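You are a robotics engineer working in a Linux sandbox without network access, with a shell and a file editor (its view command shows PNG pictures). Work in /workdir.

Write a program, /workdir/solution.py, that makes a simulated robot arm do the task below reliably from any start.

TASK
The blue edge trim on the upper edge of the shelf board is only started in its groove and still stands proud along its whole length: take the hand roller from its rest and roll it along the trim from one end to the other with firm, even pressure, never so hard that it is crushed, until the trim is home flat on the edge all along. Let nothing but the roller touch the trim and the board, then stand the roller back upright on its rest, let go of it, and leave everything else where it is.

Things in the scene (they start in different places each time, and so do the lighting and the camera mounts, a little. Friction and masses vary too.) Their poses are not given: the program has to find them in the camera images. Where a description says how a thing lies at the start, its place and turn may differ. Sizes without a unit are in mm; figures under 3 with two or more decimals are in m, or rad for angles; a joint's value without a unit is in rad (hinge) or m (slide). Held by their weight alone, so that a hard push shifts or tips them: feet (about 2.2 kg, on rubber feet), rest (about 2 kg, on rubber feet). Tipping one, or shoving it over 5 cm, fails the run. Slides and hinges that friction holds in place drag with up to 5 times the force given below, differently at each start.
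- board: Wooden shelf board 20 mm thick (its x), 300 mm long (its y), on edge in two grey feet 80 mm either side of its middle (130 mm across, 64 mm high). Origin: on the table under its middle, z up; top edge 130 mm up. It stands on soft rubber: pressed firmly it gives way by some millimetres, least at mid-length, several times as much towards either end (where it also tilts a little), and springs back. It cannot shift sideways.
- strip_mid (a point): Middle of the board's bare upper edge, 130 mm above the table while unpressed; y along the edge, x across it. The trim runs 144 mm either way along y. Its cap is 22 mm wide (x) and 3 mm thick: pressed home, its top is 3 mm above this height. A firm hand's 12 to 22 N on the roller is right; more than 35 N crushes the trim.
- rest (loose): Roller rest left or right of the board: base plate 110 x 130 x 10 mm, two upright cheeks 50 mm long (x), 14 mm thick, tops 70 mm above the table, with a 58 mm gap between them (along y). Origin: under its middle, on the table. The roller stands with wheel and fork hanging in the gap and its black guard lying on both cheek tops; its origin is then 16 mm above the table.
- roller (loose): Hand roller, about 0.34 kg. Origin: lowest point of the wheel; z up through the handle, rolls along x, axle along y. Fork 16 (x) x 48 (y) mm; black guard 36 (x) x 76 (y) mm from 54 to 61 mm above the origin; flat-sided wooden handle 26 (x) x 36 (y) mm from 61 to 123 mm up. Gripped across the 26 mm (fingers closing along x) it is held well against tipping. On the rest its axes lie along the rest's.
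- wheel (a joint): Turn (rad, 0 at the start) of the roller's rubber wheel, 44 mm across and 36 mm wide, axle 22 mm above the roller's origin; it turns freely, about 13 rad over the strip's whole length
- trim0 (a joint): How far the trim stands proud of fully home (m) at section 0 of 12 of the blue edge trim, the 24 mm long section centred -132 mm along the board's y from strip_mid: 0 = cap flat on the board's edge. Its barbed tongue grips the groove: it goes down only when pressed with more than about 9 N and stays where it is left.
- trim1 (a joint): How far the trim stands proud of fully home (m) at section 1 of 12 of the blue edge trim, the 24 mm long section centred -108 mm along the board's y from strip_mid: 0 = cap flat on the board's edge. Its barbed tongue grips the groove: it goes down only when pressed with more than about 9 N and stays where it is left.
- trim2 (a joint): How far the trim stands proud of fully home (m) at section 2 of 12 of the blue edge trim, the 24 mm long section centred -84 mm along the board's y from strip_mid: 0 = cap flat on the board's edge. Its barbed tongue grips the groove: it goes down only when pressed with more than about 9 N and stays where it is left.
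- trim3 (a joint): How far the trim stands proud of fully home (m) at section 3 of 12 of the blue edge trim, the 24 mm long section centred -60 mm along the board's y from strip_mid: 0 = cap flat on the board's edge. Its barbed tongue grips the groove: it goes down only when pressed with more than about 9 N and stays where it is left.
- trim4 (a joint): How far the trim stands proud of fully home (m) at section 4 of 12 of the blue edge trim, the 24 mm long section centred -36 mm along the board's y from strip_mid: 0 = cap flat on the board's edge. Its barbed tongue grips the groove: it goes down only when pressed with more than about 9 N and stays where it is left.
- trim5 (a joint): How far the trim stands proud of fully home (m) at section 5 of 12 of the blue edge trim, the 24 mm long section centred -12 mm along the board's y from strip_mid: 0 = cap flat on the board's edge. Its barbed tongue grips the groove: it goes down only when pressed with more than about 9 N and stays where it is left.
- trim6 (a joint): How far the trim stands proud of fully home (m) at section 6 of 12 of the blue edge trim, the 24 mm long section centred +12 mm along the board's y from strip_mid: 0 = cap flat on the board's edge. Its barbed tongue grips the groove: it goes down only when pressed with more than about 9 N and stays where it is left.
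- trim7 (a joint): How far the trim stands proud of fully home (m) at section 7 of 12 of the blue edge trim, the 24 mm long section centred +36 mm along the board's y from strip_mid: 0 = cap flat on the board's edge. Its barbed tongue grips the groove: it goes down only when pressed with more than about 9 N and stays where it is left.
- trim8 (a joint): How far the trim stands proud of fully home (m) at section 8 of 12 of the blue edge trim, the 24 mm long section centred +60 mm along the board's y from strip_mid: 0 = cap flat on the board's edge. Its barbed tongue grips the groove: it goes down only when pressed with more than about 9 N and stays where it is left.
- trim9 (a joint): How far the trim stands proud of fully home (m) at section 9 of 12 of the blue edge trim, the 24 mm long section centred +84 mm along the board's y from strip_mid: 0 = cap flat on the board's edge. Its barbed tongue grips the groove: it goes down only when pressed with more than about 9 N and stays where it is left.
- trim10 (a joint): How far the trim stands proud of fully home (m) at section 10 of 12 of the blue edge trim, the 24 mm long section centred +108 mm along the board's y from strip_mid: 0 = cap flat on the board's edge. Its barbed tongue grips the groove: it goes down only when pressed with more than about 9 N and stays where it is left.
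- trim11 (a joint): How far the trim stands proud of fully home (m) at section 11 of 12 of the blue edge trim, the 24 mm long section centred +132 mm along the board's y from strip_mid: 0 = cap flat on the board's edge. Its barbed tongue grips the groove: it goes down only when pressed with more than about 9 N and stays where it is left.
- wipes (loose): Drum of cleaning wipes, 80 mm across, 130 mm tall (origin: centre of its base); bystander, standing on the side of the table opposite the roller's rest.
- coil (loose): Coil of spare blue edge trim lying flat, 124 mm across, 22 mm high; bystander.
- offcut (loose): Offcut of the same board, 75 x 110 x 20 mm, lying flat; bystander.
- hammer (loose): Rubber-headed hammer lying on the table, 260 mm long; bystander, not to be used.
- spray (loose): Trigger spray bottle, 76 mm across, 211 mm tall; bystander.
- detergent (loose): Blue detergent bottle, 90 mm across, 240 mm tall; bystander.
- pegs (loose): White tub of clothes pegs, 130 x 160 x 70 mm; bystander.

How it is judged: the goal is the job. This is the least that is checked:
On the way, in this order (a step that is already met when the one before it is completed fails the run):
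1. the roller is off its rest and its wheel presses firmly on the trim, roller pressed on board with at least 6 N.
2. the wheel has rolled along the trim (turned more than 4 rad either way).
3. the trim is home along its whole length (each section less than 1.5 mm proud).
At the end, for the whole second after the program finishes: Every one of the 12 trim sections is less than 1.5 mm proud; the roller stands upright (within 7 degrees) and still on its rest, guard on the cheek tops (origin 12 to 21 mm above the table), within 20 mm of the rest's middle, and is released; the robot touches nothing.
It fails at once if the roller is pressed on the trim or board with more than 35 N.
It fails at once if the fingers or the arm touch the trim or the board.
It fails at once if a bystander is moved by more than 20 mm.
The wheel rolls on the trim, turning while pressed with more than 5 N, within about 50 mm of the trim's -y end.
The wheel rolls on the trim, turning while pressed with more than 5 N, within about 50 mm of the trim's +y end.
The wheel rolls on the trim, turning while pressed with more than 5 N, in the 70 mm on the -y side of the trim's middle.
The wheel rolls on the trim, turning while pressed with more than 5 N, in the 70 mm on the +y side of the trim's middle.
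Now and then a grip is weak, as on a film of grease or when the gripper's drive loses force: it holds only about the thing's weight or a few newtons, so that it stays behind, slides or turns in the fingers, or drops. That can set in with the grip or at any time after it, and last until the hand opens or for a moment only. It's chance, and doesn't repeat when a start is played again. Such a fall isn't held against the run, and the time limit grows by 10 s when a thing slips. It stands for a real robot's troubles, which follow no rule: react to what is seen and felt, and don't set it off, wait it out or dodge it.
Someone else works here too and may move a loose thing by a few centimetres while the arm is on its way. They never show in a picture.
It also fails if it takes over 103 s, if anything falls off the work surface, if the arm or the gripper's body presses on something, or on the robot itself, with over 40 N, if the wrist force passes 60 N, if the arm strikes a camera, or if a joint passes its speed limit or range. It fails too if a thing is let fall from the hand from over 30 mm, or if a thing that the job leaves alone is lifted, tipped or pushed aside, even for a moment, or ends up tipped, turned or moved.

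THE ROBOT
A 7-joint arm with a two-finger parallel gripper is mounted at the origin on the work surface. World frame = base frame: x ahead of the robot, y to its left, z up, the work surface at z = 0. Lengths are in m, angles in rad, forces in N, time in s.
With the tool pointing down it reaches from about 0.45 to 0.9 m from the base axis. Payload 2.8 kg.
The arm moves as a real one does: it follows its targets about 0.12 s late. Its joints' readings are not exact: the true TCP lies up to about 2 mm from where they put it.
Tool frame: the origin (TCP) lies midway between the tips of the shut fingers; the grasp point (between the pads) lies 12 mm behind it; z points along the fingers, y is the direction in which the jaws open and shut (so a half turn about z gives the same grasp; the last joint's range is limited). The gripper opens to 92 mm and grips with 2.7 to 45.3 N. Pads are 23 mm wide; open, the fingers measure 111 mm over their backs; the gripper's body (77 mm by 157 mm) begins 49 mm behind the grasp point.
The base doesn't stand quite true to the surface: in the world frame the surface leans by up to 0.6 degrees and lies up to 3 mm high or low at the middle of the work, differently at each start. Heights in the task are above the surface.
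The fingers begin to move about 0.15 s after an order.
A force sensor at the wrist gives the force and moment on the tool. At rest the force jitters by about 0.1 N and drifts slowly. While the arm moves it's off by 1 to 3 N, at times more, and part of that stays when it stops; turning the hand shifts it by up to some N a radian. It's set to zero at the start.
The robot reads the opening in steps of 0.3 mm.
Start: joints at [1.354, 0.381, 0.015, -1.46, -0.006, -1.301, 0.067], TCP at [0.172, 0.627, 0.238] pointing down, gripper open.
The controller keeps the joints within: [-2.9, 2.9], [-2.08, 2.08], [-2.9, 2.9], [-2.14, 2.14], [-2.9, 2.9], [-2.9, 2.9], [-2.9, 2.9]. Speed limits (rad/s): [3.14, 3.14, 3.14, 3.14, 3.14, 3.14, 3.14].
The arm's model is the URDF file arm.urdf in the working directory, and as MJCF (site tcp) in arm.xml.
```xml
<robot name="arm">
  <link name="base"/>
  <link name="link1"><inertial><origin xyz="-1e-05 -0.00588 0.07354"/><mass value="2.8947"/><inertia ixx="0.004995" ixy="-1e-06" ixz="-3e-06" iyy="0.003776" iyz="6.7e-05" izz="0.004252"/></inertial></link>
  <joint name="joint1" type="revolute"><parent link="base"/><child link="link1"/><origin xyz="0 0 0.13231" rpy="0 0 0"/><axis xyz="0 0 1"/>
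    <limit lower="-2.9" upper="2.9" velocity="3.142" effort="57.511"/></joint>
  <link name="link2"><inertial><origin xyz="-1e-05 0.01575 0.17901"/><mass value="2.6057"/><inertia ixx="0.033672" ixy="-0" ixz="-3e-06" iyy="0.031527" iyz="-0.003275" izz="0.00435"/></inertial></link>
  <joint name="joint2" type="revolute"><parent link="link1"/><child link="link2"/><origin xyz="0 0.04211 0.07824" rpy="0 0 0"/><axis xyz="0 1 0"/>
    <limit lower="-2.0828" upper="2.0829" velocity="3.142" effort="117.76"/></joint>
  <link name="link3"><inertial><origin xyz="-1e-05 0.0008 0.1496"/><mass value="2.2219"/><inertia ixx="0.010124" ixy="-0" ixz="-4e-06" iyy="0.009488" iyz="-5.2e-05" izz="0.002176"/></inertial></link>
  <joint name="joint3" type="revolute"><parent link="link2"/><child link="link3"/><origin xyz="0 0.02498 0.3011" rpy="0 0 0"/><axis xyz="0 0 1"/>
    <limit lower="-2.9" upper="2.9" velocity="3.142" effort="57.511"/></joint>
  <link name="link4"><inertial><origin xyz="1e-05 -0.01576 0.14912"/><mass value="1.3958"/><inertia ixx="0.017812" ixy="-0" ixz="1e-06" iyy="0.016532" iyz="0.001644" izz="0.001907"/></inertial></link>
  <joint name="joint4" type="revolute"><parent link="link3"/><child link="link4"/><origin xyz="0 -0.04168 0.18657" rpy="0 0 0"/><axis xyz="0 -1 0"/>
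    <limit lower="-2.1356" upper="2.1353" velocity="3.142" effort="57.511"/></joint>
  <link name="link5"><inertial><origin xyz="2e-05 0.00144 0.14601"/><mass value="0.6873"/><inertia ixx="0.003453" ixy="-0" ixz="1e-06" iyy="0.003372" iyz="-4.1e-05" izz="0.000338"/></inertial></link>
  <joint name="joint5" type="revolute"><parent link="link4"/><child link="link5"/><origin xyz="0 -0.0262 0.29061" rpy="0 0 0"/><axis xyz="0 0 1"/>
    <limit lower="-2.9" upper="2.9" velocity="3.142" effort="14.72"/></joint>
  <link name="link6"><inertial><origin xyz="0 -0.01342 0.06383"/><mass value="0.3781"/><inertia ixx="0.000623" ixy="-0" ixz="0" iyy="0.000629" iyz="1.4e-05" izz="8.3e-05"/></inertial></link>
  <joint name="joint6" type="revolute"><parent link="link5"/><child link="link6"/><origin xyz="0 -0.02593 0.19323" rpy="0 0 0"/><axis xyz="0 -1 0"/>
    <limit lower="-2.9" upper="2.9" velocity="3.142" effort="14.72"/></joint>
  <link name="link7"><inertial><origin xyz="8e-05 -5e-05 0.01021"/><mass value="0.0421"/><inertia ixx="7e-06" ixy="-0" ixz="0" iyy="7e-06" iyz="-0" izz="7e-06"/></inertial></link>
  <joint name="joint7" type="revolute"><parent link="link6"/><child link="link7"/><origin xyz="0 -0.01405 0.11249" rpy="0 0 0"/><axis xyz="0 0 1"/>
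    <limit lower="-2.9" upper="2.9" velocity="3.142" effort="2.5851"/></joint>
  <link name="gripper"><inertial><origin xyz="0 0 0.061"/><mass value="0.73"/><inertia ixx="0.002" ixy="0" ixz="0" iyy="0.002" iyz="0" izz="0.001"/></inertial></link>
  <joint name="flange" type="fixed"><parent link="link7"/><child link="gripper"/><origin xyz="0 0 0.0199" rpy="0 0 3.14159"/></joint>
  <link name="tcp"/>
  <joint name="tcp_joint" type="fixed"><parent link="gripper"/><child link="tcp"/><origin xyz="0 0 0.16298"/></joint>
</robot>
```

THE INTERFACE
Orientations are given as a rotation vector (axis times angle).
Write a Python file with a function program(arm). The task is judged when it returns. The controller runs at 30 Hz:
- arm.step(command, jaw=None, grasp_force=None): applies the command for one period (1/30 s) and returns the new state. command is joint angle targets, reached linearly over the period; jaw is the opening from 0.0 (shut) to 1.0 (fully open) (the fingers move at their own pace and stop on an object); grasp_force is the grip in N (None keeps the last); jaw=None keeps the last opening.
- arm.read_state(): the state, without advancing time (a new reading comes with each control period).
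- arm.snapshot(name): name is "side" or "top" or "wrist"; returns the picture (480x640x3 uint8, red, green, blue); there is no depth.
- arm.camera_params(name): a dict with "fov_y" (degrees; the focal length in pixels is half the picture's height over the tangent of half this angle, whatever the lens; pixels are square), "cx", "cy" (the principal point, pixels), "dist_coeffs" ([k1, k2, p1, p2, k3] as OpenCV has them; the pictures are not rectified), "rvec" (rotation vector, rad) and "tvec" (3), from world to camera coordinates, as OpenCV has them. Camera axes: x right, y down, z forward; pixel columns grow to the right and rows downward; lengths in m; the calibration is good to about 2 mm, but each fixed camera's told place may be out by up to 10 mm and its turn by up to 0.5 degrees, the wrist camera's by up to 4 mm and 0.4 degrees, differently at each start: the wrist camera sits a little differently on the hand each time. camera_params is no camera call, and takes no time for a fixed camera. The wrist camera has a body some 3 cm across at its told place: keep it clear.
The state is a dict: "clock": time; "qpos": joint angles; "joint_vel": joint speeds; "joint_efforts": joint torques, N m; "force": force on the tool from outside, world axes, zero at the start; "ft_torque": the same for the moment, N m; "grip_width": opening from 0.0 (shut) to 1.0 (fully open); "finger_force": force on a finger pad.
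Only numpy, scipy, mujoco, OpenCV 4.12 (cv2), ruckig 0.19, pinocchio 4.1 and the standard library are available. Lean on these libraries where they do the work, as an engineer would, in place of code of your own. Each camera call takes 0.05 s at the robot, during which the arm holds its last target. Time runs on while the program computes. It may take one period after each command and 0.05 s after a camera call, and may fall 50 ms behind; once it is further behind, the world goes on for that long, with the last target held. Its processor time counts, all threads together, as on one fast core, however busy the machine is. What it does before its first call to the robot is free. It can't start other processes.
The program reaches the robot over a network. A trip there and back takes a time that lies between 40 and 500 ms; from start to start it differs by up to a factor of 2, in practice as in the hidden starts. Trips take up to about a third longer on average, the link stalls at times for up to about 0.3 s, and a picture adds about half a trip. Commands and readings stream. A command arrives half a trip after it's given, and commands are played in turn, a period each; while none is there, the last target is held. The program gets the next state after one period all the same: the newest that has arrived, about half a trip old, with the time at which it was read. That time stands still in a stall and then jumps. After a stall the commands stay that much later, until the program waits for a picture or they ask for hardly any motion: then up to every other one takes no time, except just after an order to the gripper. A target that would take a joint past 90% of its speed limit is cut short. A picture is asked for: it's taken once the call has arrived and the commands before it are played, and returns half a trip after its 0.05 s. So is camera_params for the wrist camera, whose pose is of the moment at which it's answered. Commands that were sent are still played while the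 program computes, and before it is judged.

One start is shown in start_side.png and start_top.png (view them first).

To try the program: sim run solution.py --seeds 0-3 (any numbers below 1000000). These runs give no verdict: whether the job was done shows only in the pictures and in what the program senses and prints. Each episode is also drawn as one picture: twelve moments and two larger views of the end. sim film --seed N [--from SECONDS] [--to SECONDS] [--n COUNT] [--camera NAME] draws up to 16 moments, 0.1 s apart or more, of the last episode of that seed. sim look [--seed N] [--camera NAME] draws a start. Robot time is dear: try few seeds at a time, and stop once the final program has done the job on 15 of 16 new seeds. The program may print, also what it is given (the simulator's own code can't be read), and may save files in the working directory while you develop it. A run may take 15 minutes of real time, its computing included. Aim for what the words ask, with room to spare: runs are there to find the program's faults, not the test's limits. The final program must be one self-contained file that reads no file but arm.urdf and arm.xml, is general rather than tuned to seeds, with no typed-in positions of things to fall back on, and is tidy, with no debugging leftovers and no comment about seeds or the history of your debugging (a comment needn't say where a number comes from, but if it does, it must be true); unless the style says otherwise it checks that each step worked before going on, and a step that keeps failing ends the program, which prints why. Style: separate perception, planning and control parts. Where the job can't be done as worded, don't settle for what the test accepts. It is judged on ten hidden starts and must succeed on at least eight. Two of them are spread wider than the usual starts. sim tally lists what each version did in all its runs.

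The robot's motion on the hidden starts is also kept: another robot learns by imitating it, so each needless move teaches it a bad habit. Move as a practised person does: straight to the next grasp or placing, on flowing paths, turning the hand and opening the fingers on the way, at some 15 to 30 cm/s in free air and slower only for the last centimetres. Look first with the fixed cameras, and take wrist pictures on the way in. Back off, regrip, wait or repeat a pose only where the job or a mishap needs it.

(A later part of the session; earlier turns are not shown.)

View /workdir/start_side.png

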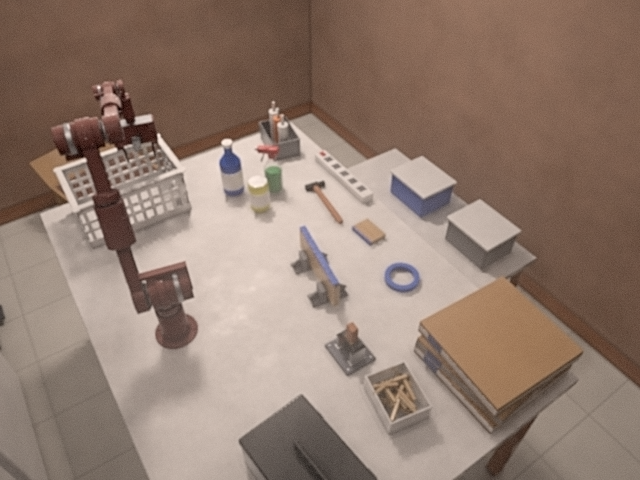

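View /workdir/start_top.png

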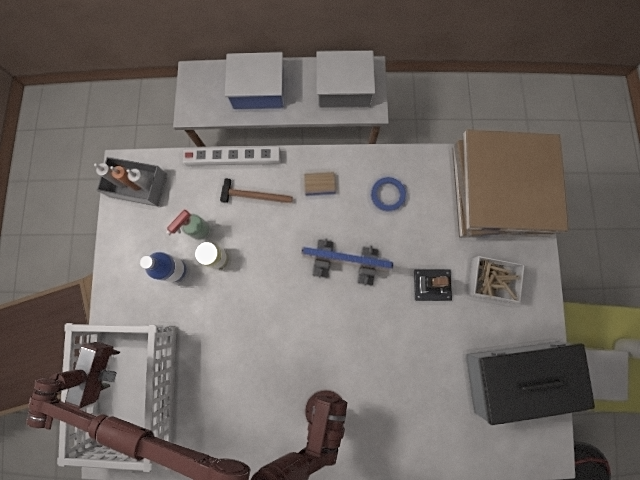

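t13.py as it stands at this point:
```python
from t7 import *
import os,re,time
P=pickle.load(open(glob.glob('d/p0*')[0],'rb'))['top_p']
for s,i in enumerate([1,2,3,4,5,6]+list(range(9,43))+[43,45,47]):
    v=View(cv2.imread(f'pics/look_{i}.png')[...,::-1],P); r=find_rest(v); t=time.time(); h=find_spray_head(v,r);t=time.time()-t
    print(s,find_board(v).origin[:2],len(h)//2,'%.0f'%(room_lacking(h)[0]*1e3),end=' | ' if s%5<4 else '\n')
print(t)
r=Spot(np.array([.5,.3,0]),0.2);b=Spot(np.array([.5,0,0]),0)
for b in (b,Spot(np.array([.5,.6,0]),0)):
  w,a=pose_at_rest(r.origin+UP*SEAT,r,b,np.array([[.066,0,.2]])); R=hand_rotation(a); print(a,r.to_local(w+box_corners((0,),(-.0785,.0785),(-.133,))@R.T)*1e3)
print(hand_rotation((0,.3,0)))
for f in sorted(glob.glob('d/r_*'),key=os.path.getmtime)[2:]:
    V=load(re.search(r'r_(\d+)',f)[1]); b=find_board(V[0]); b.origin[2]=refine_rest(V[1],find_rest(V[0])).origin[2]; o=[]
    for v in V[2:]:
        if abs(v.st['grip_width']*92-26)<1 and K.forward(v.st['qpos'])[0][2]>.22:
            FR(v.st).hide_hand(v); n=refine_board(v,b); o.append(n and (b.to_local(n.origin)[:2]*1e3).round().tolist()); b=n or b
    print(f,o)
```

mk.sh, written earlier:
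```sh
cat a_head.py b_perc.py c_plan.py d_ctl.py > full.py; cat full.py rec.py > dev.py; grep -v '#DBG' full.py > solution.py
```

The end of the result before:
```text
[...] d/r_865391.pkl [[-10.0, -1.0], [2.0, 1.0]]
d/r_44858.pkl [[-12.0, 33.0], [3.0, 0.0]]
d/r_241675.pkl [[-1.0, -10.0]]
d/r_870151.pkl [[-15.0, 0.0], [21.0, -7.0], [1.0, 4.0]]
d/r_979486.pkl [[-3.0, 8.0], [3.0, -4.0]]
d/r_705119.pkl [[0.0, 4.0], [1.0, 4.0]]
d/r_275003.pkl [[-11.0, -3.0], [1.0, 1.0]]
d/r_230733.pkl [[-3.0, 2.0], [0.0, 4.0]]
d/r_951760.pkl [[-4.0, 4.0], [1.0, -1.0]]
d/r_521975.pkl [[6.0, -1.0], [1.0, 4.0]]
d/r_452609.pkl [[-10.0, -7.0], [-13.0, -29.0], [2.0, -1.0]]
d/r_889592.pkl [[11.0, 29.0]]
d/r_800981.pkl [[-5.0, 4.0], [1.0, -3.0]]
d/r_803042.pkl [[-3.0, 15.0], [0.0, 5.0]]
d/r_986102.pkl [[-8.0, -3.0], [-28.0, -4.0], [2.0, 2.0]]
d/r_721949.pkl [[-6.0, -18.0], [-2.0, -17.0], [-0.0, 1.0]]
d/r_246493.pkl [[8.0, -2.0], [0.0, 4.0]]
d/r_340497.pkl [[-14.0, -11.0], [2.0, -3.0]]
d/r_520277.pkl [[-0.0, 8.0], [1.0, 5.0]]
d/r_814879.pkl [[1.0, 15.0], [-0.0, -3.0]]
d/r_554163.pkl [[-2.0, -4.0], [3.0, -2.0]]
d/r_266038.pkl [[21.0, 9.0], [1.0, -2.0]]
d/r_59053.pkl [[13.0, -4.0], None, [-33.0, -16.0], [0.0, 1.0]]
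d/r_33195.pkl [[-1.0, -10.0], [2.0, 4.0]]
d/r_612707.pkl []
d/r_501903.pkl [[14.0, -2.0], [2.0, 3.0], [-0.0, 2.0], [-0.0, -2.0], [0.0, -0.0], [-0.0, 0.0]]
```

```bash
cd /workdir; sed 's/^    # Ends that disagree.*/    print("ends",np.round(np.array(ends)*1e3,1),end=" ")/' -i full.py; python3 t13.py | tail -22 | cut -c1-110; sh mk.sh; sim run dev.py --seeds 3002-3003 | grep -v -e collar -e 'Spot(' ; sim run dev.py --seeds 3014 | grep -v -e collar
```

```text
ends [8.4] ends [-2.2 -5.5] d/r_979486.pkl [[-3.0, 8.0], [3.0, -4.0]]
ends [4.] ends [4.2 4.7] d/r_705119.pkl [[0.0, 4.0], [1.0, 4.0]]
ends [-3.1] ends [2.2 0.5] d/r_275003.pkl [[-11.0, -3.0], [1.0, 1.0]]
ends [2.] ends [3.7 4.6] d/r_230733.pkl [[-3.0, 2.0], [0.0, 4.0]]
ends [4.] ends [-0.1 -1.7] d/r_951760.pkl [[-4.0, 4.0], [1.0, -1.0]]
ends [-1.1] ends [4.6 3.4] d/r_521975.pkl [[6.0, -1.0], [1.0, 4.0]]
ends [-6.8] ends [-31.  -26.9] ends [-0.8 -0.7] d/r_452609.pkl [[-10.0, -7.0], [-13.0, -29.0], [2.0, -1.0]]
ends [28.9] d/r_889592.pkl [[11.0, 29.0]]
ends [3.8] ends [-3.6 -1.5] d/r_800981.pkl [[-5.0, 4.0], [1.0, -3.0]]
ends [15.] ends [4.9 4.6] d/r_803042.pkl [[-3.0, 15.0], [0.0, 5.0]]
ends [-2.8] ends [-4.7 -2.6] ends [2.2 1. ] d/r_986102.pkl [[-8.0, -3.0], [-28.0, -4.0], [2.0, 2.0]]
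ends [-17.8] ends [-16.8] ends [ 3.  -1.8] d/r_721949.pkl [[-6.0, -18.0], [-2.0, -17.0], [-0.0, 1.0]]
ends [-2.] ends [3.3 5.2] d/r_246493.pkl [[8.0, -2.0], [0.0, 4.0]]
ends [-11.4] ends [-2.1 -3. ] d/r_340497.pkl [[-14.0, -11.0], [2.0, -3.0]]
ends [7.6] ends [3.8 6.3] d/r_520277.pkl [[-0.0, 8.0], [1.0, 5.0]]
ends [15.3] ends [-3.  -2.4] d/r_814879.pkl [[1.0, 15.0], [-0.0, -3.0]]
ends [-4.3] ends [-2.9 -0.4] d/r_554163.pkl [[-2.0, -4.0], [3.0, -2.0]]
ends [8.8] ends [-3.1 -0.7] d/r_266038.pkl [[21.0, 9.0], [1.0, -2.0]]
ends [-4.4] ends [-16.2] ends [1.6 0. ] d/r_59053.pkl [[13.0, -4.0], None, [-33.0, -16.0], [0.0, 1.0]]
ends [-9.7] ends [4.1 4.1] d/r_33195.pkl [[-1.0, -10.0], [2.0, 4.0]]
d/r_612707.pkl []
ends [-2.4] ends [5.  1.4] ends [4.4 0.6] ends [-0.  -3.6] ends [ 1.8 -1.8] ends [ 2.1 -1.5] d/r_501903.pkl [[
seed 3002: ran (27.47 s, 0.2 s of it while the program computed)
  peaks (forces smoothed over 0.04 s; joint_speed as a share of its limit): {'wrist_N': 19.26, 'joint_speed': 0.47}
  printed:
    lacking (np.float64(0.01741078084451493), np.float64(1.0))
    7.475 in hand [-0.0013  0.0007  0.072 ] [-0.0002  0.0006  0.0693] [-0.0013  0.0007  0.072 ]
    rolled 0.13947632293911447 0.13540711843153258 0
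    20.7333 in hand [-0.0015  0.0006  0.072 ] [0.0001 0.0004 0.068 ] [-0.0015  0.0006  0.072 ]
    steps [ 0.3  0.   0.3  nan  nan  nan  nan -0.2  nan  0.   0.2  0.6]
    23.2417 in hand [-0.0013  0.0005  0.072 ] [-0.0018  0.0006  0.0734] [-0.0013  0.0005  0.072 ]
    seat err 0.0019425096995734498 [-1.12139311 -0.86980167  0.90233019]
    The trim is home and the roller is back on its rest.
    LOG d/r_526560.pkl
seed 3003: ran (26.38 s, 0.16 s of it while the program computed)
  peaks (forces smoothed over 0.04 s; joint_speed as a share of its limit): {'wrist_N': 18.11, 'joint_speed': 0.45}
  printed:
    lacking (np.float64(0.02238957991734726), np.float64(1.0))
    7.1417 in hand [-0.0002 -0.0008  0.072 ] [-0.0013 -0.0006  0.0748] [-0.0002 -0.0008  0.072 ]
    rolled 0.14150844838736207 0.1385647405643089 0
    19.9583 in hand [-0.0005 -0.0008  0.072 ] [-0.0016 -0.0006  0.0748] [-0.0005 -0.0008  0.072 ]
    steps [ 0.3 -0.   0.2  nan  nan  nan  nan  nan  nan  0.3 -0.   0.3]
    22.2333 in hand [ 0.0003 -0.0005  0.072 ] [-0.0019 -0.0002  0.0777] [ 0.0003 -0.0005  0.072 ]
    seat err 0.002454486939221165 [-1.48588868 -1.94115441  0.8793729 ]
    The trim is home and the roller is back on its rest.
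    LOG d/r_954028.pkl
seed 3002 drawn, picture: /workdir/pics/film_65_3002.png
seed 3003 drawn, picture: /workdir/pics/film_65_3003.png
2 run
seed 3014: ran (33.25 s, 0.54 s of it while the program computed)
  peaks (forces smoothed over 0.04 s; joint_speed as a share of its limit): {'wrist_N': 19.83, 'joint_speed': 0.46}; upsets: ['feet was moved 22 mm at 9.5 s']
  printed:
    Spot(origin=array([ 0.65415142, -0.0380584 ,  0.        ]), yaw=np.float64(0.3161762400788717)) Spot(origin=array([0.576, 0.336, 0.   ]), yaw=np.float64(0.17453292519943295))
    lacking (-inf, np.float64(1.0))
    4.4333 Spot(origin=array([ 0.5744993 ,  0.32241629, -0.00274022]), yaw=np.float64(0.24008924748887828)) [-0.005  -0.0032  0.016  -0.0049 -0.0019  0.0203]
    8.5667 in hand [-0.0015 -0.0026  0.072 ] [-0.0009 -0.0027  0.0706] [-0.0015 -0.0026  0.072 ]
    Spot(origin=array([ 0.64995994, -0.04181782, -0.00274022]), yaw=np.float64(0.3025127566827683))
    slip 10.85 0.1289203070756691 0.1273060191122 8.630109691939007
    11.6167 in hand [-0.0015 -0.0026  0.072 ] [-0.0015 -0.0026  0.072 ] [-0.0015 -0.0026  0.072 ]
    The wheel has lost the trim; looking again.
    13.1083 in hand [-0.0015 -0.0028  0.072 ] [-0.0009 -0.0028  0.0706] [-0.0015 -0.0028  0.072 ]
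    Spot(origin=array([ 0.63881455, -0.06599105, -0.00274022]), yaw=np.float64(0.29622233753877725))
    rolled 0.13787801815742678 0.13380415676362506 0
    25.7083 in hand [-0.0012 -0.0028  0.072 ] [-0.0012 -0.0028  0.072 ] [-0.0012 -0.0028  0.072 ]
    Spot(origin=array([ 0.6401931 , -0.06749028, -0.00274022]), yaw=np.float64(0.29598608060476855))
    steps [-0.3 -0.4  0.4  nan  nan  nan  nan -0.3  nan  0.   0.3  0.7]
    28.4083 in hand [-0.0012 -0.0028  0.072 ] [-0.0002 -0.0029  0.0693] [-0.0012 -0.0028  0.072 ]
    seat err 0.0002923782405771791 [ 0.09245633 -2.43345928 -1.00975737]
    31.875 Spot(origin=array([ 0.57534514,  0.32091617, -0.00336355]), yaw=np.float64(0.23750861499405646)) [0.0019 0.0023 0.016  0.0018 0.0028 0.0182]
    The trim is home and the roller is back on its rest.
    LOG d/r_665204.pkl
seed 3014 drawn, picture: /workdir/pics/film_66_3014.png
1 run
```

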